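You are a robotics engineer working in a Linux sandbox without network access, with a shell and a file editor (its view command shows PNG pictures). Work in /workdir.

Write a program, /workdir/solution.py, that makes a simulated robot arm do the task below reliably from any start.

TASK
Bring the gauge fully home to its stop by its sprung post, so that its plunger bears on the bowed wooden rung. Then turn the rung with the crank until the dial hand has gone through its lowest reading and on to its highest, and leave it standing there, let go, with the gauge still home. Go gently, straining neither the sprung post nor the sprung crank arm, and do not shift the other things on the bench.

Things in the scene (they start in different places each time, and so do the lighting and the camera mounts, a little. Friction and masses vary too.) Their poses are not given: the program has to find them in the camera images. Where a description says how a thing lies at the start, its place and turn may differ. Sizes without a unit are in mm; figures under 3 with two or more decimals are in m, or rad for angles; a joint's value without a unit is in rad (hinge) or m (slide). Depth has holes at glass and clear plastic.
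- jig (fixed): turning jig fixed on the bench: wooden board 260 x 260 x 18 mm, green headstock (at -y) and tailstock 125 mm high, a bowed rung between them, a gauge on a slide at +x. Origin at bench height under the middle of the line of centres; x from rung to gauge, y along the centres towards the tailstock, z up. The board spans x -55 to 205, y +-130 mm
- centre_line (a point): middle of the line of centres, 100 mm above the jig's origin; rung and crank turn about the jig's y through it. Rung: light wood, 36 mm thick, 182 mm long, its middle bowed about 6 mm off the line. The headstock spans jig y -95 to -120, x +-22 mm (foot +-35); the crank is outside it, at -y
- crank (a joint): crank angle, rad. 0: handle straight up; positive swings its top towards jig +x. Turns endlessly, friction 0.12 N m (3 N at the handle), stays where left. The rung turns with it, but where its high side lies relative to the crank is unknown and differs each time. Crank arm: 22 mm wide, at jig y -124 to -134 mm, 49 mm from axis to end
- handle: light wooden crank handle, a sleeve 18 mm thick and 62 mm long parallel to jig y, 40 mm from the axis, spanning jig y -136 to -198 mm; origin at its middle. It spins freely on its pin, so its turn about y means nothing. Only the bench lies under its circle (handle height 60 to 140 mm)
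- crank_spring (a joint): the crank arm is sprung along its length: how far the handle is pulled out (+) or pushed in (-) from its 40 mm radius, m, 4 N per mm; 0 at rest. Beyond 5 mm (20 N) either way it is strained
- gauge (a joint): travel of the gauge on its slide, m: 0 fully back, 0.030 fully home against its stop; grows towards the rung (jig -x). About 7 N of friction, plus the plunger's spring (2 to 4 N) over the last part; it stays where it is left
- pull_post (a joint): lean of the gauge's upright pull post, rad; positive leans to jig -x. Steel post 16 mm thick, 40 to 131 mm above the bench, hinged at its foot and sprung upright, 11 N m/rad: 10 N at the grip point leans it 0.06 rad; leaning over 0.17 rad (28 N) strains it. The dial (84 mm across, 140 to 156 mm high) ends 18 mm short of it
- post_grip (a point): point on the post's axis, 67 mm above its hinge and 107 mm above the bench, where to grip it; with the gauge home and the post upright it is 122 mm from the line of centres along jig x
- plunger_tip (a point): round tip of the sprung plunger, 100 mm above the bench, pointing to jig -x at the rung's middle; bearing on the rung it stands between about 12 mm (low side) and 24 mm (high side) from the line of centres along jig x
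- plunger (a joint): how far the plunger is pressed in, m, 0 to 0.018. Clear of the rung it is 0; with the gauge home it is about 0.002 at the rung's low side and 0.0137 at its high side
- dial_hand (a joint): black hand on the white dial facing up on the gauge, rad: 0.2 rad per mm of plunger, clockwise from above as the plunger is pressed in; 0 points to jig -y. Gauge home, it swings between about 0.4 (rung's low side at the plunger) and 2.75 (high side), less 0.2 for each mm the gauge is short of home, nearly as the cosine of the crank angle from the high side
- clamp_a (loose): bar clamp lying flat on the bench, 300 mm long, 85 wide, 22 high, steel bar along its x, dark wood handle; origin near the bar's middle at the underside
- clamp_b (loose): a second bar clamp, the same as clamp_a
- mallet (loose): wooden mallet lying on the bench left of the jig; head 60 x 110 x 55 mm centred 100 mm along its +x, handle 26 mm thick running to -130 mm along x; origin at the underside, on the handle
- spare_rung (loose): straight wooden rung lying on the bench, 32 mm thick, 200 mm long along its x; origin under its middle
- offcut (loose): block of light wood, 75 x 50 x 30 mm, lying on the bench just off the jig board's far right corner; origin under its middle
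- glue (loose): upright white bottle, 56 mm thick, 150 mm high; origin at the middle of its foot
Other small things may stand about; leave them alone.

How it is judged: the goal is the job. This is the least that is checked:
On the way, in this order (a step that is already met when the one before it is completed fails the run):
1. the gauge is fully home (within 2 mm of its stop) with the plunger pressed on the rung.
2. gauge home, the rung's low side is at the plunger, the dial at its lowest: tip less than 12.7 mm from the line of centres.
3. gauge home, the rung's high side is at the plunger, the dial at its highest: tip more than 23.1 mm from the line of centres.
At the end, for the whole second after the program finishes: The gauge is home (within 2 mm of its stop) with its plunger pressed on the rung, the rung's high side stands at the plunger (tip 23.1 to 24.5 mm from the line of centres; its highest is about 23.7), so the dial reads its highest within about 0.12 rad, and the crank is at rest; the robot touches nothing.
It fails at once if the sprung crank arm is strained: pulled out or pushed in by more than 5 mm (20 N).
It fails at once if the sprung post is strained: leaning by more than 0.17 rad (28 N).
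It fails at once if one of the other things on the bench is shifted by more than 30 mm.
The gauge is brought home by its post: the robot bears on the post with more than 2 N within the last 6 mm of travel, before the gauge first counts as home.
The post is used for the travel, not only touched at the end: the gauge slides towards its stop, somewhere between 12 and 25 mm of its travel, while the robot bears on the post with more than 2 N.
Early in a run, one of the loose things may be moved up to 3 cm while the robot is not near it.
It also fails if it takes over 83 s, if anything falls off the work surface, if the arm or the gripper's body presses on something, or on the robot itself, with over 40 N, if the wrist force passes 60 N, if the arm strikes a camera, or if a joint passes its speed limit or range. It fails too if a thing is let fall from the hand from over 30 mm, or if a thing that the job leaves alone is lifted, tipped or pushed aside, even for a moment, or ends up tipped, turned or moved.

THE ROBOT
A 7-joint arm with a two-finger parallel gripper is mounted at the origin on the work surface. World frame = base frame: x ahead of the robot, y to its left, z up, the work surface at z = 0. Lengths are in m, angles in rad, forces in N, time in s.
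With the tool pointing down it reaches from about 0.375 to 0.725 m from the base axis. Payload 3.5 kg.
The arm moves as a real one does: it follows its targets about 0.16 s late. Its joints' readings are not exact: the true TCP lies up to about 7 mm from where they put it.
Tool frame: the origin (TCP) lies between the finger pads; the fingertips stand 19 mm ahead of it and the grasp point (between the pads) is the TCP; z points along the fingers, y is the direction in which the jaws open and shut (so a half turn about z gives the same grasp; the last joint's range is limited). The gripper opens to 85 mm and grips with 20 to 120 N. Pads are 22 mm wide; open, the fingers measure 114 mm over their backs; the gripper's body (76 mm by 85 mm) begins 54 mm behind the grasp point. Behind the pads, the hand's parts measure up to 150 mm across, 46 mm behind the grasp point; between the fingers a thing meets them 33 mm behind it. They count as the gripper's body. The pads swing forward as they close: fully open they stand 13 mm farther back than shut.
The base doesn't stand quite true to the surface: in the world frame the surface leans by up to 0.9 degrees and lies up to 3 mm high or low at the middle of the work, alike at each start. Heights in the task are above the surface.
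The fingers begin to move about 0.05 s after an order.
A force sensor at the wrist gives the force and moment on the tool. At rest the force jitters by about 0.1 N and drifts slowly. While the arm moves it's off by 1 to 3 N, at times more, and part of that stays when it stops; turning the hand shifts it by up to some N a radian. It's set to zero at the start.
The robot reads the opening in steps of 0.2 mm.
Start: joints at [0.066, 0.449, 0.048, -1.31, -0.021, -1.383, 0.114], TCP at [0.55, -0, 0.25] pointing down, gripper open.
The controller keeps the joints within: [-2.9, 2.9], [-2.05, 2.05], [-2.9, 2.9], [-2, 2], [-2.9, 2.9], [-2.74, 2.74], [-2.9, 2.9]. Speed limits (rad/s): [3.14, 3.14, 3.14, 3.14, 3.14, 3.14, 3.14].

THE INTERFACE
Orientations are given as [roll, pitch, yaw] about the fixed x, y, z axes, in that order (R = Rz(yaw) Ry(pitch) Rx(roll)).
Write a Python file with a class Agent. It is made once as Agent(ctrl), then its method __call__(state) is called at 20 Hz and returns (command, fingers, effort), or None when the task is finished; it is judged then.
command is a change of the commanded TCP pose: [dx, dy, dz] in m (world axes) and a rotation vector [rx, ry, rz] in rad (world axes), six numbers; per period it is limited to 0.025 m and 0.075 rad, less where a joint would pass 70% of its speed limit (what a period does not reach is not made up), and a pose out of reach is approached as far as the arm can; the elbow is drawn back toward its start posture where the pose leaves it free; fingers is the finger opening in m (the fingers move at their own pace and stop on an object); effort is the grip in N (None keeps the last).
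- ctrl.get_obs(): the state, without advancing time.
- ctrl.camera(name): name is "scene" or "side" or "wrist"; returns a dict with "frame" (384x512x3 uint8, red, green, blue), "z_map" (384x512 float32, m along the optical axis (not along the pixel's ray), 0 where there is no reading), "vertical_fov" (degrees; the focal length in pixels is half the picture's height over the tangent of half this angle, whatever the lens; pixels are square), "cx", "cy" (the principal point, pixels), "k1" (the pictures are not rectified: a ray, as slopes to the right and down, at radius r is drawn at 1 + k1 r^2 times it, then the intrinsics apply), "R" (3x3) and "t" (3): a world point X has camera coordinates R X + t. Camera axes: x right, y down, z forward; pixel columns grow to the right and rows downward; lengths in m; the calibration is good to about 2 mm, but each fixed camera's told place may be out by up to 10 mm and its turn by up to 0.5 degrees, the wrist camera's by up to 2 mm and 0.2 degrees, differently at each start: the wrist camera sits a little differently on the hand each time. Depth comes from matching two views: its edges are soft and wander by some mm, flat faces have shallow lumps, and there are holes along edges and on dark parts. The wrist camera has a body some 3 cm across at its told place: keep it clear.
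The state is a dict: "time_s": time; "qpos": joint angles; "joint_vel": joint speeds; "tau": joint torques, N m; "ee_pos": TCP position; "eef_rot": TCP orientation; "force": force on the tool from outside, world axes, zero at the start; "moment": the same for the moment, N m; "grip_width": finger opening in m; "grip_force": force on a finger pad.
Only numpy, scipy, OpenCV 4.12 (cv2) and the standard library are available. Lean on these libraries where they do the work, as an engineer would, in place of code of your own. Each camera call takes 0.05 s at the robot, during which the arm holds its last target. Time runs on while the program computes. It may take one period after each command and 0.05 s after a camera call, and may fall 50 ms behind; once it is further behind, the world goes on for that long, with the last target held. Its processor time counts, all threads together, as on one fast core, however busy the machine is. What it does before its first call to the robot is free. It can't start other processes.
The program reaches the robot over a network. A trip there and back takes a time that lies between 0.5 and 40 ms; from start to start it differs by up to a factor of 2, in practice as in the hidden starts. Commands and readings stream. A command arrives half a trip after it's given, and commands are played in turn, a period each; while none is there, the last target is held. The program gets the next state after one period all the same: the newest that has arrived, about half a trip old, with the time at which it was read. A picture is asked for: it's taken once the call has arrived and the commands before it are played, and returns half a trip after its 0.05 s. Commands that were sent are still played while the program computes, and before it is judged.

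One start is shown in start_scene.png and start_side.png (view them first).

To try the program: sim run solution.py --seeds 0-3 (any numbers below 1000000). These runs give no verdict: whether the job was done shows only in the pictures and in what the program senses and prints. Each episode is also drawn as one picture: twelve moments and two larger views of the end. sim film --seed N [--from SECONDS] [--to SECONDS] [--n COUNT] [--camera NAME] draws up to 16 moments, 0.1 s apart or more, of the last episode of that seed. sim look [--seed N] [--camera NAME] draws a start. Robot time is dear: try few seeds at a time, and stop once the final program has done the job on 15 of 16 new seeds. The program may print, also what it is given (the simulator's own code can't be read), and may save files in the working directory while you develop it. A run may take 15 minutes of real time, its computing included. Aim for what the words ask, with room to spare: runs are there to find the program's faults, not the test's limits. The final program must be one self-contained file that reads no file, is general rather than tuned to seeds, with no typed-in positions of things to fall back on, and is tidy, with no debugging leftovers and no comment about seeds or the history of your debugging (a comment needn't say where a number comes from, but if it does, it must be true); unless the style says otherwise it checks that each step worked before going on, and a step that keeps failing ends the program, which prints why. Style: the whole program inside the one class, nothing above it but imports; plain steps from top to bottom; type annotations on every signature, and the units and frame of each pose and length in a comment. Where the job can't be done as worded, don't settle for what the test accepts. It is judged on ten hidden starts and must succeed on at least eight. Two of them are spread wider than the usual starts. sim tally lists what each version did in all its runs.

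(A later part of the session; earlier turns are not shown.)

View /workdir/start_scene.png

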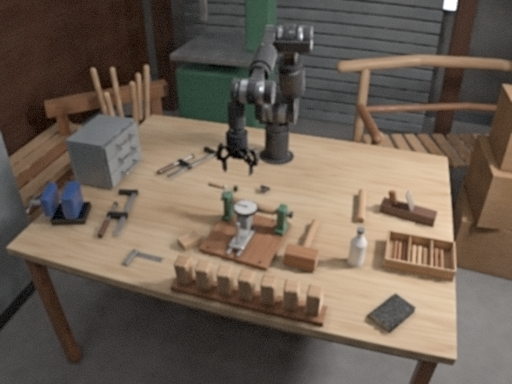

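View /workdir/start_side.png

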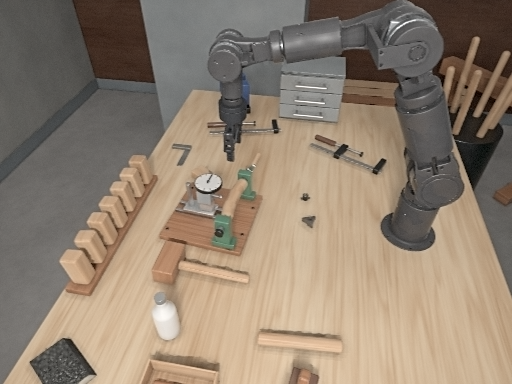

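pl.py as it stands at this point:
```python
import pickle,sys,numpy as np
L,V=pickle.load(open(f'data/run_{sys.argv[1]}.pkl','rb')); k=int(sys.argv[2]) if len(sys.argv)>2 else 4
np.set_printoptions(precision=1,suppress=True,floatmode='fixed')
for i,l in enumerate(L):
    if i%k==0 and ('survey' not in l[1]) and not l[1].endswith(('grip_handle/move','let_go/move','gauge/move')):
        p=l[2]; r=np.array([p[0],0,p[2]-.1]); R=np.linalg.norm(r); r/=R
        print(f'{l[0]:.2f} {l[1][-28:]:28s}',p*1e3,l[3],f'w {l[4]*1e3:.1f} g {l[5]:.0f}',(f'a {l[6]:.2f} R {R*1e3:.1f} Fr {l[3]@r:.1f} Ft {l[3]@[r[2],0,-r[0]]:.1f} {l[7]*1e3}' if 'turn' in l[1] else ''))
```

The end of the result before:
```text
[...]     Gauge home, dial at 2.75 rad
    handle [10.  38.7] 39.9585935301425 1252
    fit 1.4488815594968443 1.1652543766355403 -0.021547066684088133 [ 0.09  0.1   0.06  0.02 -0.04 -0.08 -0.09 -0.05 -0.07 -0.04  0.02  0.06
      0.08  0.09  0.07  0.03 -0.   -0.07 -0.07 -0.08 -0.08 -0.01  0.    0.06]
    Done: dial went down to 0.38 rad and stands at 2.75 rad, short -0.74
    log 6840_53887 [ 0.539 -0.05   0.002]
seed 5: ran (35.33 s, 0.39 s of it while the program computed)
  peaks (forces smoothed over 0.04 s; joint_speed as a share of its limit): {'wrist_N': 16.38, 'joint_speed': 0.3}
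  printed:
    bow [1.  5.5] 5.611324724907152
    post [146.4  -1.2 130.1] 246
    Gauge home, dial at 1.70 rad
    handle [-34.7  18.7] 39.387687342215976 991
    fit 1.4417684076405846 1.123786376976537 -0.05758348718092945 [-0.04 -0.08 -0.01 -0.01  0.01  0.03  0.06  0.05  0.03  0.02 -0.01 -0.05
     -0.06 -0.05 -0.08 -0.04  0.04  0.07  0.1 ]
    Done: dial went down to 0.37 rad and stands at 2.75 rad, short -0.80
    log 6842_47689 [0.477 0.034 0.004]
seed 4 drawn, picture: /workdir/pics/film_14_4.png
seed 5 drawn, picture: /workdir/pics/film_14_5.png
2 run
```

```bash
cd /workdir; python3 pl.py 6842_47689 3; python3 pl.py 6840_53887 5
```

View /workdir/pics/film_14_5.png

```text
2.59 pull_gauge/move/hold         [145.5  -2.0 182.0] [ 0.4 -0.2 -0.1] w 50.0 g 0 
2.74 pull_gauge/move/hold         [147.6  -2.1 180.7] [ 0.3 -0.2  0.0] w 50.0 g 0 
2.89 pull_gauge/move/hold         [147.8  -0.9 180.6] [ 0.3 -0.2 -0.2] w 50.0 g 0 
3.04 _gauge/descend_and_grip/move [147.8  -0.1 180.4] [ 0.4 -0.2 -0.1] w 50.0 g 0 
3.19 _gauge/descend_and_grip/move [148.2   0.7 178.2] [ 0.5 -0.8  0.8] w 50.0 g 0 
3.34 _gauge/descend_and_grip/move [147.8   1.5 166.9] [-0.1 -0.0  0.3] w 50.0 g 0 
3.49 _gauge/descend_and_grip/move [147.5   0.5 150.6] [-0.4 -0.6 -0.4] w 50.0 g 0 
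3.64 _gauge/descend_and_grip/move [147.3  -0.3 133.7] [ 0.1 -0.1 -0.6] w 50.0 g 0 
3.79 e/descend_and_grip/move/hold [147.0  -0.1 120.9] [ 0.7 -0.8 -0.5] w 50.0 g 0 
3.94 e/descend_and_grip/move/hold [146.9   0.1 115.9] [ 0.1 -0.3  0.0] w 50.0 g 0 
4.09 e/descend_and_grip/move/hold [147.0   0.2 115.1] [ 0.1 -0.5  0.1] w 50.0 g 0 
4.24 pull_gauge/descend_and_grip  [147.0   0.2 114.9] [0.0 0.0 0.0] w 50.0 g 0 
4.39 pull_gauge/descend_and_grip  [146.9   0.2 114.8] [-0.1  0.0  0.1] w 42.3 g 0 
4.54 pull_gauge/descend_and_grip  [146.8   0.2 114.8] [0.0 0.1 0.0] w 30.3 g 0 
4.69 pull_gauge/descend_and_grip  [146.8   0.2 114.8] [0.1 0.1 0.3] w 26.5 g 0 
4.84 pull_gauge/descend_and_grip  [146.8   0.6 114.7] [-0.0  0.1  0.1] w 22.8 g 0 
4.99 pull_gauge/descend_and_grip  [146.8   0.8 114.7] [-0.0 -0.0 -0.1] w 19.2 g 0 
5.14 pull_gauge/descend_and_grip  [147.1   1.7 114.6] [-0.3  1.7  1.8] w 15.8 g 8 
5.29 pull_gauge/descend_and_grip  [147.2   1.6 114.7] [-0.6  3.4  3.1] w 15.5 g 26 
5.44 pull_gauge/descend_and_grip  [147.2   1.6 114.6] [-0.5  3.9  3.6] w 15.5 g 26 
5.59 pull_gauge/descend_and_grip  [147.1   1.6 114.6] [0.9 4.4 3.1] w 15.5 g 26 
5.74 pull_gauge/descend_and_grip  [146.9   1.6 114.7] [2.0 4.8 2.4] w 15.5 g 26 
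5.89 pull_gauge/descend_and_grip  [146.9   1.6 114.7] [2.6 4.4 2.1] w 15.5 g 26 
6.04 pull_gauge                   [146.9   1.6 114.6] [3.1 4.2 1.8] w 15.5 g 26 
6.19 pull_gauge                   [146.5   1.6 114.7] [5.5 4.9 1.0] w 15.5 g 26 
6.34 pull_gauge                   [145.6   1.6 114.7] [ 7.4  4.9 -0.5] w 15.5 g 26 
6.49 pull_gauge                   [143.9   1.6 114.7] [ 7.6  3.9 -0.6] w 15.5 g 26 
6.64 pull_gauge                   [142.3   1.6 114.7] [ 7.5  3.6 -0.7] w 15.5 g 26 
6.79 pull_gauge                   [140.6   1.6 114.7] [ 7.6  2.9 -0.8] w 15.5 g 26 
6.94 pull_gauge                   [138.9   1.6 114.7] [ 7.4  2.9 -0.9] w 15.5 g 26 
7.09 pull_gauge                   [137.2   1.6 114.6] [ 7.1  2.4 -0.6] w 15.5 g 26 
7.24 pull_gauge                   [135.5   1.6 114.6] [ 7.1  2.1 -0.6] w 15.5 g 26 
7.39 pull_gauge                   [133.7   1.6 114.6] [ 7.4  1.5 -0.9] w 15.5 g 26 
7.54 pull_gauge                   [132.0   1.6 114.6] [ 7.0  1.8 -0.4] w 15.5 g 26 
7.69 pull_gauge                   [130.3   1.6 114.6] [ 7.0  1.4 -0.6] w 15.5 g 26 
7.84 pull_gauge                   [128.7   1.6 114.6] [ 8.2  1.1 -1.5] w 15.5 g 26 
7.99 pull_gauge                   [127.2   1.6 114.6] [ 9.4  1.3 -1.8] w 15.5 g 25 
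8.14 pull_gauge                   [125.8   1.6 114.6] [ 9.5  1.4 -1.5] w 15.5 g 25 
8.29 pull_gauge                   [124.5   1.5 114.5] [ 9.7  1.4 -1.2] w 15.5 g 26 
8.44 pull_gauge                   [123.3   1.5 114.5] [10.0  1.4 -1.0] w 15.5 g 26 
8.59 pull_gauge                   [122.0   1.5 114.5] [10.2  1.7 -0.7] w 15.5 g 26 
8.74 pull_gauge                   [120.9   1.5 114.5] [10.5  1.4 -0.8] w 15.5 g 26 
8.89 pull_gauge                   [119.7   1.5 114.5] [10.4  1.1 -0.4] w 15.5 g 26 
9.04 pull_gauge                   [118.7   1.5 114.5] [10.6  1.4 -1.0] w 15.5 g 26 
9.19 pull_gauge                   [117.8   1.5 114.5] [12.7  1.8 -1.5] w 15.5 g 25 
9.34 pull_gauge                   [117.1   1.5 114.5] [13.9  1.9 -1.9] w 15.5 g 25 
9.49 pull_gauge                   [116.7   1.5 114.4] [14.6  1.9 -1.8] w 15.5 g 25 
9.64 pull_gauge                   [116.3   1.5 114.4] [15.3  1.9 -1.9] w 15.5 g 25 
9.79 pull_gauge                   [116.1   1.4 114.4] [16.0  2.2 -2.1] w 15.5 g 25 
9.94 pull_gauge/hold              [115.9   1.4 114.4] [16.1  2.2 -2.0] w 15.5 g 25 
10.09 pull_gauge/hold              [115.9   1.5 114.4] [16.4  2.3 -1.9] w 15.5 g 25 
10.24 pull_gauge                   [115.9   1.5 114.4] [16.4  2.3 -2.0] w 15.5 g 25 
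10.39 pull_gauge                   [115.9   1.5 114.4] [16.6  2.3 -1.9] w 15.5 g 25 
10.54 pull_gauge                   [116.2   1.5 114.5] [14.5  1.5 -5.9] w 15.5 g 25 
10.69 pull_gauge                   [116.7   1.4 114.4] [10.7  2.6 -2.9] w 15.5 g 25 
10.84 pull_gauge                   [117.2   1.5 114.4] [6.9 1.0 1.4] w 15.5 g 26 
10.99 pull_gauge                   [117.7   1.5 114.4] [4.0 0.1 3.8] w 15.5 g 26 
11.14 pull_gauge/let_go/hold       [118.1   1.6 114.4] [ 1.7 -0.3  6.1] w 15.5 g 26 
11.29 pull_gauge/let_go/hold       [117.6   2.3 113.3] [ 0.1  0.3 -0.2] w 36.2 g 0 
11.44 pull_gauge/let_go/hold       [118.0   3.9 113.6] [ 0.3  0.4 -0.3] w 50.0 g 0 
11.59 pull_gauge/let_go/hold       [118.1   5.3 113.8] [ 0.3  0.6 -0.2] w 50.0 g 0 
15.94 grip_handle/move/hold        [   0.2 -163.2  214.0] [ 0.3 -0.2 -0.5] w 85.0 g 0 
16.09 grip_handle/move/hold        [  -0.3 -165.7  211.7] [ 0.6 -0.1 -0.0] w 85.0 g 0 
16.24 grip_handle/move/hold        [  -0.1 -165.5  210.2] [ 1.0 -0.4 -0.7] w 85.0 g 0 
17.09 grip_handle/move/hold        [ -30.5 -171.1  184.6] [-0.3  0.1 -0.0] w 50.0 g 0 
17.24 grip_handle/move/hold        [ -34.6 -174.5  181.8] [ 1.0  0.1 -0.6] w 50.0 g 0 
17.39 grip_handle/move/hold        [ -35.4 -176.6  181.3] [ 0.2 -0.6 -0.2] w 50.0 g 0 
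17.54 handle/descend_and_grip/move [ -35.2 -175.8  181.2] [ 0.6 -0.0 -0.6] w 50.0 g 0 
17.69 handle/descend_and_grip/move [ -35.0 -175.3  179.8] [ 0.4 -0.1 -0.5] w 50.0 g 0 
17.84 handle/descend_and_grip/move [ -34.6 -174.9  172.2] [ 0.5 -0.3 -0.8] w 50.0 g 0 
17.99 handle/descend_and_grip/move [ -34.7 -174.7  156.5] [ 1.6 -0.3 -0.6] w 50.0 g 0 
18.14 handle/descend_and_grip/move [ -34.9 -174.3  139.0] [ 0.6 -0.4  0.1] w 50.0 g 0 
18.29 e/descend_and_grip/move/hold [ -35.0 -174.1  125.6] [ 0.3  0.0 -0.6] w 50.0 g 0 
18.44 e/descend_and_grip/move/hold [ -35.0 -174.1  120.2] [ 0.8 -0.1 -0.4] w 50.0 g 0 
18.59 e/descend_and_grip/move/hold [ -34.8 -173.9  119.2] [ 0.8  0.0 -0.3] w 50.0 g 0 
18.74 grip_handle/descend_and_grip [ -34.9 -173.8  118.9] [0.0 0.0 0.0] w 50.0 g 0 
18.89 grip_handle/descend_and_grip [ -34.9 -173.7  118.8] [0.0 0.1 0.0] w 42.3 g 0 
19.04 grip_handle/descend_and_grip [ -35.0 -173.8  118.6] [ 0.1 -0.0  0.0] w 30.3 g 0 
19.19 grip_handle/descend_and_grip [ -35.0 -173.9  118.5] [-0.1  0.0  0.0] w 26.5 g 0 
19.34 grip_handle/descend_and_grip [ -35.0 -173.9  118.3] [ 0.1 -0.2 -0.0] w 22.8 g 0 
19.49 grip_handle/descend_and_grip [ -33.5 -174.1  118.3] [ 1.3 -0.4 -0.0] w 19.2 g 1 
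19.64 grip_handle/descend_and_grip [ -33.5 -174.1  118.7] [ 3.5 -0.8 -0.7] w 17.2 g 25 
19.79 grip_handle/descend_and_grip [ -33.8 -174.1  118.8] [ 4.7 -1.0 -0.7] w 17.2 g 25 
19.94 grip_handle/descend_and_grip [ -34.0 -174.1  118.8] [ 5.6 -1.2 -0.3] w 17.2 g 25 
20.09 grip_handle/descend_and_grip [ -34.0 -174.1  118.8] [ 5.5 -1.3 -0.2] w 17.2 g 25 
20.24 grip_handle/descend_and_grip [ -34.0 -174.1  118.7] [ 5.2 -1.1 -0.1] w 17.2 g 25 
20.39 turn_crank                   [ -34.2 -174.0  118.8] [ 5.2 -1.1 -0.2] w 17.2 g 25 a -1.08 R 39.0 Fr -4.7 Ft 2.4 [474.9  34.9   4.2]
20.54 turn_crank                   [ -34.4 -174.0  118.9] [ 4.7 -1.0 -0.9] w 17.2 g 25 a -1.11 R 39.2 Fr -4.5 Ft 1.5 [475.2  34.8   4.0]
20.69 turn_crank                   [ -34.1 -174.0  118.8] [ 3.1 -1.1 -0.6] w 17.2 g 25 a -1.18 R 38.9 Fr -3.0 Ft 0.9 [475.4  34.7   3.9]
20.89 turn_crank                   [ -35.0 -174.0  115.6] [ 1.6 -0.5  2.5] w 17.2 g 25 a -1.28 R 38.3 Fr -0.4 Ft 2.9 [475.4  34.7   3.9]
21.04 turn_crank                   [ -36.3 -173.9  111.7] [ 1.2 -0.4  2.8] w 17.2 g 25 a -1.38 R 38.2 Fr -0.3 Ft 3.0 [475.4  34.6   3.9]
21.25 turn_crank                   [ -37.6 -174.0  106.5] [1.3 0.7 3.0] w 17.2 g 25 a -1.49 R 38.2 Fr -0.8 Ft 3.2 [475.5  34.7   3.9]
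21.40 turn_crank                   [ -38.1 -174.1  103.0] [0.8 1.8 2.6] w 17.2 g 25 a -1.59 R 38.2 Fr -0.6 Ft 2.7 [475.5  34.7   3.9]
21.60 turn_crank                   [ -38.3 -174.2   97.7] [0.2 1.4 2.6] w 17.2 g 25 a -1.70 R 38.4 Fr -0.3 Ft 2.6 [475.6  34.8   3.9]
21.75 turn_crank                   [ -38.1 -174.3   94.5] [0.4 1.4 2.7] w 17.2 g 25 a -1.80 R 38.5 Fr -0.8 Ft 2.6 [475.6  34.9   3.9]
21.90 turn_crank                   [ -37.5 -174.4   90.6] [0.3 1.8 2.6] w 17.2 g 25 a -1.91 R 38.7 Fr -0.9 Ft 2.4 [475.7  35.0   3.9]
22.10 turn_crank                   [ -36.4 -174.4   86.2] [0.6 1.0 2.7] w 17.2 g 25 a -2.01 R 39.0 Fr -1.5 Ft 2.3 [475.8  35.1   3.9]
22.25 turn_crank                   [ -35.2 -174.5   82.4] [0.5 1.1 3.1] w 17.2 g 25 a -2.12 R 39.3 Fr -1.8 Ft 2.5 [475.9  35.1   4.0]
22.46 turn_crank                   [ -32.7 -174.5   77.7] [0.3 0.3 3.1] w 17.2 g 25 a -2.22 R 39.6 Fr -2.0 Ft 2.4 [476.0  35.2   4.0]
22.61 turn_crank                   [ -31.1 -174.4   75.2] [-0.7  0.1  3.1] w 17.2 g 25 a -2.33 R 39.8 Fr -1.4 Ft 2.9 [476.0  35.1   4.1]
22.81 turn_crank                   [ -27.3 -174.4   71.2] [-1.1  0.4  2.2] w 17.2 g 25 a -2.43 R 39.7 Fr -0.8 Ft 2.3 [476.1  35.2   4.1]
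22.96 turn_crank                   [ -24.7 -174.4   69.1] [-2.3  0.3  1.6] w 17.2 g 25 a -2.54 R 39.6 Fr 0.2 Ft 2.8 [476.1  35.2   4.1]
23.11 turn_crank                   [ -21.4 -174.4   66.7] [-2.4  0.1  0.6] w 17.2 g 25 a -2.64 R 39.6 Fr 0.8 Ft 2.3 [476.1  35.2   4.1]
23.31 turn_crank                   [ -17.3 -174.4   64.3] [-3.6  0.3  0.5] w 17.2 g 25 a -2.75 R 39.6 Fr 1.2 Ft 3.5 [476.0  35.2   4.1]
23.46 turn_crank                   [ -13.7 -174.4   62.8] [-3.3  0.4  0.4] w 17.2 g 25 a -2.85 R 39.6 Fr 0.7 Ft 3.2 [476.0  35.2   4.0]
23.67 turn_crank                   [  -8.5 -174.4   61.2] [-3.7  0.1 -0.8] w 17.2 g 25 a -2.96 R 39.7 Fr 1.6 Ft 3.5 [476.0  35.2   3.9]
23.82 turn_crank                   [  -5.1 -174.4   60.6] [-3.4 -0.1 -0.9] w 17.2 g 25 a -3.06 R 39.8 Fr 1.3 Ft 3.2 [476.0  35.2   3.9]
24.02 turn_crank                   [   0.0 -174.3   59.9] [-3.2  0.1 -0.3] w 17.2 g 25 a -3.17 R 40.1 Fr 0.3 Ft 3.2 [476.0  35.2   3.8]
24.17 turn_crank                   [   3.1 -174.3   59.9] [-3.8  0.1 -0.3] w 17.2 g 25 a -3.27 R 40.2 Fr -0.0 Ft 3.8 [476.0  35.2   3.8]
24.32 turn_crank                   [   7.1 -174.3   60.2] [-3.7  0.6 -0.8] w 17.2 g 25 a -3.38 R 40.4 Fr 0.2 Ft 3.7 [476.0  35.3   3.8]
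24.52 turn_crank                   [  11.6 -174.3   61.0] [-3.9  0.4 -1.2] w 17.2 g 25 a -3.48 R 40.6 Fr 0.0 Ft 4.1 [476.0  35.3   3.8]
24.67 turn_crank                   [  15.2 -174.3   62.1] [-3.6  0.5 -1.2] w 17.2 g 25 a -3.59 R 40.8 Fr -0.2 Ft 3.8 [476.0  35.3   3.8]
24.88 turn_crank                   [  19.8 -174.3   64.1] [-3.2  0.5 -1.5] w 17.2 g 25 a -3.69 R 41.0 Fr -0.2 Ft 3.5 [476.0  35.4   3.8]
25.02 turn_crank                   [  22.8 -174.3   65.8] [-3.6  0.7 -1.6] w 17.2 g 25 a -3.80 R 41.1 Fr -0.6 Ft 3.9 [476.0  35.4   3.8]
25.23 turn_crank                   [  27.2 -174.3   68.8] [-3.2  0.4 -2.2] w 17.2 g 25 a -3.90 R 41.4 Fr -0.4 Ft 3.8 [476.0  35.5   3.9]
25.38 turn_crank                   [  29.5 -174.3   70.9] [-3.5  0.9 -2.8] w 17.2 g 25 a -4.01 R 41.4 Fr -0.5 Ft 4.4 [476.0  35.5   3.9]
25.52 turn_crank                   [  32.3 -174.3   73.8] [-3.4  0.7 -3.1] w 17.2 g 25 a -4.11 R 41.6 Fr -0.7 Ft 4.6 [475.9  35.5   3.9]
25.73 turn_crank                   [  34.9 -174.4   76.9] [-3.2  1.0 -2.8] w 17.2 g 25 a -4.22 R 41.8 Fr -1.1 Ft 4.1 [475.9  35.6   4.0]
25.88 turn_crank                   [  36.6 -174.3   79.4] [-3.4  0.4 -3.2] w 17.2 g 25 a -4.32 R 42.0 Fr -1.4 Ft 4.5 [475.8  35.6   4.0]
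26.08 turn_crank                   [  39.1 -174.4   84.6] [-2.9  0.5 -4.0] w 17.2 g 25 a -4.43 R 42.0 Fr -1.3 Ft 4.8 [475.7  35.7   4.0]
26.23 turn_crank                   [  40.3 -174.4   88.3] [-1.7  0.4 -4.8] w 17.2 g 25 a -4.53 R 42.0 Fr -0.3 Ft 5.0 [475.7  35.7   4.0]
26.43 turn_crank                   [  41.6 -174.3   93.8] [-1.3  0.2 -4.9] w 17.2 g 25 a -4.64 R 42.1 Fr -0.6 Ft 5.1 [475.7  35.7   4.1]
26.58 turn_crank                   [  41.9 -174.4   97.0] [-0.8  0.4 -5.3] w 17.2 g 25 a -4.74 R 42.0 Fr -0.4 Ft 5.3 [475.7  35.7   4.1]
26.73 turn_crank                   [  42.0 -174.4  101.1] [-0.6 -0.1 -5.0] w 17.2 g 25 a -4.85 R 42.0 Fr -0.7 Ft 5.0 [475.6  35.7   4.1]
26.93 turn_crank                   [  41.6 -174.4  105.7] [-0.1  0.2 -5.0] w 17.2 g 25 a -4.95 R 42.0 Fr -0.8 Ft 4.9 [475.6  35.7   4.1]
27.08 turn_crank                   [  41.0 -174.4  109.4] [ 0.7 -0.4 -5.3] w 17.2 g 25 a -5.06 R 42.1 Fr -0.5 Ft 5.3 [475.5  35.7   4.0]
27.29 turn_crank                   [  39.7 -174.3  114.3] [ 0.1 -0.4 -5.3] w 17.2 g 25 a -5.16 R 42.2 Fr -1.7 Ft 5.0 [475.5  35.7   4.0]
27.44 turn_crank                   [  38.6 -174.3  117.7] [-0.1 -0.1 -5.9] w 17.2 g 25 a -5.25 R 42.5 Fr -2.6 Ft 5.3 [475.3  35.7   4.0]
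27.64 turn_crank                   [  36.7 -174.4  121.7] [-0.2 -0.1 -5.5] w 17.2 g 25 a -5.32 R 42.6 Fr -3.0 Ft 4.6 [475.2  35.7   3.9]
27.79 turn_crank                   [  36.0 -174.4  123.0] [ 0.1 -0.0 -5.8] w 17.2 g 25 a -5.36 R 42.7 Fr -3.1 Ft 5.0 [475.0  35.7   3.8]
27.94 turn_crank/hold              [  35.2 -174.4  124.1] [ 0.8 -0.1 -5.5] w 17.2 g 25 a -5.37 R 42.7 Fr -2.5 Ft 5.0 [474.9  35.7   3.7]
28.14 turn_crank/hold              [  34.3 -174.4  124.7] [ 1.7 -0.2 -4.7] w 17.2 g 25 a -5.37 R 42.3 Fr -1.3 Ft 4.8 [474.9  35.7   3.7]
28.29 turn_crank                   [  34.0 -174.4  124.6] [ 2.5 -0.5 -4.4] w 17.2 g 25 a -5.37 R 42.0 Fr -0.6 Ft 5.0 [474.9  35.7   3.7]
28.44 turn_crank                   [  33.8 -174.4  124.7] [ 3.0 -0.6 -3.8] w 17.2 g 25 a -5.40 R 41.9 Fr 0.2 Ft 4.8 [474.9  35.7   3.7]
28.59 turn_crank                   [  33.1 -174.3  125.4] [ 3.2 -0.5 -3.6] w 17.2 g 25 a -5.45 R 41.7 Fr 0.4 Ft 4.8 [474.9  35.7   3.7]
28.80 turn_crank                   [  31.1 -174.3  127.4] [ 3.4 -1.0 -3.5] w 17.2 g 25 a -5.54 R 41.5 Fr 0.3 Ft 4.8 [474.9  35.6   3.7]
28.95 turn_crank                   [  28.9 -174.3  129.5] [ 3.9 -1.2 -3.4] w 17.2 g 25 a -5.65 R 41.3 Fr 0.3 Ft 5.2 [474.9  35.6   3.8]
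29.15 turn_crank                   [  24.9 -174.3  132.7] [ 3.6 -0.7 -2.6] w 17.2 g 25 a -5.75 R 41.1 Fr 0.1 Ft 4.4 [475.0  35.5   3.8]
29.30 turn_crank                   [  22.1 -174.3  134.4] [ 4.2 -0.5 -2.1] w 17.2 g 25 a -5.86 R 40.9 Fr 0.5 Ft 4.7 [475.0  35.5   3.8]
29.45 turn_crank                   [  18.6 -174.2  136.3] [ 4.1 -0.9 -2.1] w 17.2 g 25 a -5.95 R 40.8 Fr -0.0 Ft 4.6 [475.0  35.4   3.8]
29.65 turn_crank                   [  14.9 -174.2  137.7] [ 3.7 -0.7 -1.7] w 17.2 g 25 a -6.01 R 40.6 Fr -0.2 Ft 4.1 [475.0  35.4   3.8]
29.80 turn_crank                   [  12.5 -174.2  138.4] [ 3.3 -0.8 -1.2] w 17.2 g 25 a -6.05 R 40.4 Fr -0.1 Ft 3.6 [474.9  35.3   3.8]
30.01 turn_crank/hold              [  10.5 -174.2  138.8] [ 3.7 -0.9 -0.5] w 17.2 g 25 a -6.07 R 40.2 Fr 0.5 Ft 3.8 [474.9  35.3   3.8]
30.16 turn_crank/hold              [  10.4 -174.2  138.9] [ 3.9 -0.9 -0.7] w 17.2 g 25 a -6.07 R 40.3 Fr 0.3 Ft 4.0 [474.9  35.3   3.8]
30.31 let_go/hold                  [  10.3 -174.2  138.9] [ 3.4 -0.8 -0.5] w 17.2 g 25 
30.46 let_go/hold                  [   9.8 -174.1  138.6] [0.4 0.1 0.1] w 37.9 g 0 
30.61 let_go/hold                  [   9.8 -174.2  138.6] [ 0.5 -0.0  0.2] w 50.0 g 0 
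30.76 let_go/hold                  [   9.8 -174.4  138.8] [0.3 0.1 0.0] w 50.0 g 0 
2.60 pull_gauge/move/hold         [140.5   1.3 182.9] [ 0.1  0.5 -0.3] w 50.0 g 0 
2.85 pull_gauge/move/hold         [143.7   0.1 180.3] [0.0 0.7 0.2] w 50.0 g 0 
3.10 _gauge/descend_and_grip/move [143.8  -0.5 180.3] [0.1 0.3 0.2] w 50.0 g 0 
3.35 _gauge/descend_and_grip/move [144.0   0.1 171.2] [0.8 1.0 0.8] w 50.0 g 0 
3.60 _gauge/descend_and_grip/move [143.4   0.5 144.6] [0.8 1.1 0.2] w 50.0 g 0 
3.85 e/descend_and_grip/move/hold [143.0   0.1 120.8] [ 0.1  0.5 -0.1] w 50.0 g 0 
4.10 e/descend_and_grip/move/hold [143.0   0.3 115.1] [ 0.1  0.4 -0.1] w 50.0 g 0 
4.35 pull_gauge/descend_and_grip  [142.9   0.1 114.8] [ 0.0 -0.1  0.2] w 50.0 g 0 
4.60 pull_gauge/descend_and_grip  [142.9   0.4 114.6] [-0.0  0.1  0.1] w 30.3 g 0 
4.85 pull_gauge/descend_and_grip  [142.9   0.3 114.4] [0.1 0.0 0.3] w 24.0 g 0 
5.10 pull_gauge/descend_and_grip  [142.9   0.4 114.3] [-0.0  0.7  0.3] w 18.0 g 0 
5.35 pull_gauge/descend_and_grip  [143.0   1.3 114.2] [-0.4  3.4  3.8] w 15.5 g 26 
5.60 pull_gauge/descend_and_grip  [143.0   1.3 114.3] [-0.6  3.7  3.4] w 15.5 g 26 
5.85 pull_gauge/descend_and_grip  [142.9   1.3 114.4] [ 0.7  3.4 -2.1] w 15.5 g 25 
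6.10 pull_gauge                   [142.7   1.3 114.4] [ 2.7  3.3 -6.3] w 15.5 g 25 
6.35 pull_gauge                   [141.2   1.4 114.4] [ 7.0  0.7 -7.2] w 15.5 g 25 
6.60 pull_gauge                   [138.8   1.3 114.3] [ 7.2  3.5 -4.5] w 15.5 g 25 
6.85 pull_gauge                   [136.1   1.3 114.3] [ 7.5  3.3 -3.3] w 15.5 g 25 
7.10 pull_gauge                   [133.6   1.3 114.3] [ 8.7  2.4 -3.0] w 15.5 g 25 
7.35 pull_gauge                   [131.4   1.3 114.2] [ 9.8  2.5 -2.6] w 15.5 g 25 
7.60 pull_gauge                   [129.4   1.3 114.2] [ 9.8  2.2 -2.2] w 15.5 g 25 
7.85 pull_gauge                   [127.3   1.2 114.2] [10.4  1.9 -1.9] w 15.5 g 25 
8.10 pull_gauge                   [125.5   1.2 114.2] [10.4  1.6 -1.4] w 15.5 g 25 
8.35 pull_gauge                   [123.6   1.2 114.1] [10.5  1.6 -1.0] w 15.5 g 25 
8.60 pull_gauge                   [121.8   1.3 114.1] [10.9  0.8 -1.1] w 15.5 g 25 
8.85 pull_gauge                   [120.1   1.2 114.1] [11.0  0.4 -0.8] w 15.5 g 25 
9.10 pull_gauge                   [118.5   1.2 114.1] [12.0  0.5 -0.7] w 15.5 g 25 
9.35 pull_gauge                   [117.3   1.2 114.0] [13.8  0.7 -1.6] w 15.5 g 25 
9.60 pull_gauge                   [116.7   1.2 114.0] [15.6  0.8 -1.9] w 15.5 g 25 
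9.85 pull_gauge/hold              [116.4   1.2 114.0] [16.4  0.6 -2.0] w 15.5 g 25 
10.10 pull_gauge                   [116.3   1.2 114.0] [16.7  0.9 -1.9] w 15.5 g 25 
10.35 pull_gauge                   [116.8   1.2 114.1] [13.1  1.0 -7.1] w 15.5 g 25 
10.60 pull_gauge                   [117.8   1.2 114.1] [ 6.1  0.2 -0.1] w 15.5 g 25 
10.85 pull_gauge/let_go/hold       [118.2   1.3 113.0] [-0.4  0.3 -0.1] w 21.4 g 0 
11.10 pull_gauge/let_go/hold       [118.4   1.9 110.9] [-0.2  0.4  0.2] w 50.0 g 0 
15.73 grip_handle/move/hold        [  -0.5 -165.9  212.7] [0.1 0.5 0.0] w 85.0 g 0 
15.98 grip_handle/move/hold        [  -0.2 -165.3  209.7] [-0.1  0.9 -0.0] w 85.0 g 0 
16.78 grip_handle/move/hold        [   9.1 -175.7  183.6] [0.2 0.6 0.0] w 50.0 g 0 
17.03 grip_handle/move/hold        [  10.0 -175.6  181.0] [0.1 0.8 0.4] w 50.0 g 0 
17.28 handle/descend_and_grip/move [  10.1 -175.0  179.4] [-0.2  0.9  0.9] w 50.0 g 0 
17.53 handle/descend_and_grip/move [  10.5 -174.9  164.6] [-0.5  1.8  0.7] w 50.0 g 0 
17.78 e/descend_and_grip/move/hold [  10.1 -174.7  142.9] [ 0.3  1.0 -0.2] w 50.0 g 0 
18.03 e/descend_and_grip/move/hold [  10.2 -174.8  139.9] [0.1 1.0 0.4] w 50.0 g 0 
18.28 grip_handle/descend_and_grip [  10.0 -174.7  138.7] [ 0.1 -0.1 -0.5] w 42.3 g 0 
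18.53 grip_handle/descend_and_grip [  10.1 -174.7  139.1] [ 0.3 -0.3 -0.1] w 27.7 g 0 
18.78 grip_handle/descend_and_grip [  10.2 -174.7  139.6] [-0.2 -0.3 -0.3] w 21.6 g 0 
19.03 grip_handle/descend_and_grip [  11.3 -175.0  139.8] [ 0.1 -0.2  0.4] w 17.2 g 25 
19.28 grip_handle/descend_and_grip [  11.1 -174.9  139.9] [ 1.8 -0.6 -0.6] w 17.2 g 25 
19.53 grip_handle/descend_and_grip [  11.0 -174.9  139.9] [ 3.6 -0.9 -0.7] w 17.2 g 25 
19.78 turn_crank                   [  10.9 -174.9  139.8] [ 3.6 -0.5 -0.4] w 17.2 g 25 a 0.25 R 41.3 Fr 0.5 Ft 3.6 [538.9 -47.7   2.5]
20.03 turn_crank                   [   9.7 -174.9  139.9] [ 4.4 -0.6 -0.5] w 17.2 g 25 a 0.17 R 41.1 Fr 0.5 Ft 4.4 [538.9 -47.8   2.5]
20.33 turn_crank                   [   5.0 -174.8  140.7] [ 4.1 -0.8  0.1] w 17.2 g 25 a 0.01 R 41.0 Fr 0.6 Ft 4.0 [538.9 -47.8   2.6]
20.64 turn_crank                   [  -2.1 -174.6  140.8] [ 3.5 -1.8  0.2] w 17.2 g 25 a -0.16 R 40.9 Fr 0.1 Ft 3.5 [538.9 -48.0   2.6]
20.89 turn_crank                   [  -8.2 -174.6  139.9] [ 3.3 -0.8  0.5] w 17.2 g 25 a -0.34 R 40.7 Fr -0.1 Ft 3.3 [538.9 -48.1   2.6]
21.19 turn_crank                   [ -14.9 -174.6  137.7] [ 2.7 -0.2  0.9] w 17.2 g 25 a -0.51 R 40.5 Fr -0.1 Ft 2.9 [538.9 -48.1   2.6]
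21.49 turn_crank                   [ -21.4 -174.6  134.2] [2.4 0.1 1.2] w 17.2 g 25 a -0.69 R 40.3 Fr -0.3 Ft 2.7 [538.9 -48.1   2.6]
21.80 turn_crank                   [ -27.5 -174.6  129.1] [2.0 0.0 1.5] w 17.2 g 25 a -0.86 R 40.1 Fr -0.3 Ft 2.5 [538.9 -48.1   2.6]
22.05 turn_crank                   [ -31.2 -174.6  124.9] [2.3 0.6 1.9] w 17.2 g 25 a -1.04 R 39.9 Fr -0.6 Ft 2.9 [538.9 -48.1   2.6]
22.35 turn_crank                   [ -34.9 -174.6  119.0] [2.1 0.5 1.6] w 17.2 g 25 a -1.21 R 39.7 Fr -1.1 Ft 2.4 [539.0 -48.1   2.5]
22.66 turn_crank                   [ -37.4 -174.8  112.9] [1.3 1.2 1.9] w 17.2 g 25 a -1.39 R 39.6 Fr -0.6 Ft 2.2 [539.1 -48.1   2.5]
22.91 turn_crank                   [ -38.9 -174.9  105.9] [1.3 1.4 2.4] w 17.2 g 25 a -1.56 R 39.3 Fr -1.0 Ft 2.5 [539.1 -47.9   2.5]
23.21 turn_crank                   [ -39.2 -175.1   98.6] [0.3 2.4 2.8] w 17.2 g 25 a -1.74 R 39.2 Fr -0.4 Ft 2.8 [539.2 -47.8   2.5]
23.51 turn_crank                   [ -38.3 -175.5   91.3] [0.6 3.8 2.6] w 17.2 g 25 a -1.91 R 39.3 Fr -1.1 Ft 2.4 [539.3 -47.5   2.5]
23.82 turn_crank                   [ -36.1 -175.6   83.5] [1.5 0.3 3.2] w 17.2 g 25 a -2.09 R 39.7 Fr -2.7 Ft 2.2 [539.5 -47.3   2.5]
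24.07 turn_crank                   [ -33.6 -175.5   78.5] [ 0.8 -0.2  3.8] w 17.2 g 25 a -2.26 R 39.9 Fr -2.7 Ft 2.7 [539.7 -47.4   2.7]
24.37 turn_crank                   [ -29.4 -175.5   73.1] [-0.6  0.4  3.4] w 17.2 g 25 a -2.44 R 39.9 Fr -1.8 Ft 2.9 [539.8 -47.4   2.8]
24.67 turn_crank                   [ -23.5 -175.6   68.1] [-1.7  0.9  2.5] w 17.2 g 25 a -2.61 R 39.6 Fr -1.0 Ft 2.9 [540.0 -47.4   2.9]
24.92 turn_crank                   [ -17.7 -175.7   64.9] [-3.1  0.2  0.9] w 17.2 g 25 a -2.79 R 39.3 Fr 0.6 Ft 3.2 [540.0 -47.3   2.9]
25.23 turn_crank                   [ -10.5 -175.4   62.5] [-3.4 -2.3 -0.2] w 17.2 g 25 a -2.96 R 38.9 Fr 1.2 Ft 3.3 [539.9 -47.4   2.8]
25.52 turn_crank                   [  -3.4 -175.1   61.3] [-3.7 -3.5 -0.6] w 17.2 g 25 a -3.14 R 38.9 Fr 1.0 Ft 3.6 [539.9 -47.7   2.7]
25.82 turn_crank                   [   4.5 -174.8   61.2] [-3.2 -2.9 -0.6] w 17.2 g 25 a -3.31 R 39.1 Fr 0.2 Ft 3.2 [539.8 -48.0   2.7]
26.07 turn_crank                   [  10.2 -174.5   62.1] [-4.1 -2.1 -0.9] w 17.2 g 25 a -3.49 R 39.3 Fr -0.2 Ft 4.2 [539.8 -48.3   2.7]
26.38 turn_crank                   [  17.0 -174.4   64.3] [-4.7 -1.2 -1.8] w 17.2 g 25 a -3.66 R 39.5 Fr -0.4 Ft 5.0 [539.7 -48.5   2.7]
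26.68 turn_crank                   [  23.6 -174.4   67.9] [-4.2  0.4 -1.8] w 17.2 g 25 a -3.84 R 39.8 Fr -1.1 Ft 4.5 [539.7 -48.5   2.8]
26.93 turn_crank                   [  28.5 -174.5   71.9] [-4.2  1.2 -2.7] w 17.2 g 25 a -4.01 R 40.0 Fr -1.1 Ft 4.9 [539.6 -48.4   2.9]
27.23 turn_crank                   [  33.2 -174.6   77.2] [-3.5  1.4 -3.1] w 17.2 g 25 a -4.19 R 40.3 Fr -1.1 Ft 4.5 [539.6 -48.3   2.9]
27.54 turn_crank                   [  36.9 -174.7   83.1] [-2.9  1.1 -3.8] w 17.2 g 25 a -4.36 R 40.5 Fr -1.0 Ft 4.7 [539.5 -48.1   3.0]
27.84 turn_crank                   [  39.3 -174.7   89.4] [-2.0  0.6 -4.2] w 17.2 g 25 a -4.54 R 40.7 Fr -0.9 Ft 4.6 [539.4 -48.0   3.0]
28.09 turn_crank                   [  40.8 -174.8   96.3] [-1.5  0.7 -5.4] w 17.2 g 25 a -4.71 R 40.9 Fr -1.0 Ft 5.5 [539.3 -48.0   3.0]
28.39 turn_crank                   [  40.9 -174.8  103.8] [-0.0 -0.1 -4.9] w 17.2 g 25 a -4.89 R 41.1 Fr -0.5 Ft 4.9 [539.3 -47.9   3.0]
28.70 turn_crank                   [  39.9 -174.8  111.5] [-0.1  0.1 -5.1] w 17.2 g 25 a -5.06 R 41.6 Fr -1.5 Ft 4.9 [539.2 -47.9   3.0]
28.95 turn_crank                   [  38.2 -174.8  117.8] [-0.6  0.7 -5.5] w 17.2 g 25 a -5.23 R 42.2 Fr -2.9 Ft 4.7 [539.0 -47.8   2.9]
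29.25 turn_crank                   [  35.8 -174.9  123.1] [-0.3  0.1 -6.4] w 17.2 g 25 a -5.35 R 42.6 Fr -3.8 Ft 5.2 [538.7 -47.7   2.8]
29.55 turn_crank/hold              [  33.4 -174.9  126.0] [ 1.5 -0.3 -5.1] w 17.2 g 25 a -5.40 R 42.4 Fr -2.0 Ft 4.9 [538.5 -47.7   2.6]
29.80 turn_crank/hold              [  32.5 -174.9  126.6] [ 2.6 -0.7 -4.5] w 17.2 g 25 a -5.40 R 42.0 Fr -0.9 Ft 5.1 [538.5 -47.7   2.6]
30.05 turn_crank                   [  31.9 -174.8  126.7] [ 3.4 -0.7 -3.7] w 17.2 g 25 a -5.44 R 41.7 Fr 0.2 Ft 5.0 [538.5 -47.8   2.6]
30.36 turn_crank                   [  29.4 -174.8  129.3] [ 4.0  0.2 -3.4] w 17.2 g 25 a -5.57 R 41.5 Fr 0.5 Ft 5.2 [538.5 -47.8   2.7]
30.61 turn_crank                   [  25.0 -174.8  132.9] [ 4.2  0.0 -2.2] w 17.2 g 25 a -5.74 R 41.4 Fr 0.8 Ft 4.7 [538.6 -47.8   2.7]
30.91 turn_crank                   [  18.9 -174.9  136.6] [ 4.2  0.9 -2.0] w 17.2 g 25 a -5.90 R 41.2 Fr 0.1 Ft 4.6 [538.6 -47.8   2.8]
31.22 turn_crank                   [  13.6 -175.1  138.7] [ 4.2  2.5 -0.9] w 17.2 g 25 a -5.99 R 41.0 Fr 0.5 Ft 4.3 [538.6 -47.6   2.8]
31.47 turn_crank/hold              [  11.4 -175.2  139.4] [ 3.4  2.0 -1.0] w 17.2 g 25 a -6.02 R 41.1 Fr -0.0 Ft 3.6 [538.6 -47.5   2.8]
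31.72 let_go/hold                  [  11.1 -175.2  139.5] [ 3.1  1.4 -0.8] w 17.2 g 25 
31.97 let_go/hold                  [  10.2 -177.3  139.4] [-0.2 -0.4 -0.1] w 49.8 g 0 
32.22 let_go/hold                  [  10.4 -176.3  139.4] [-0.6 -0.3 -0.3] w 50.0 g 0
```

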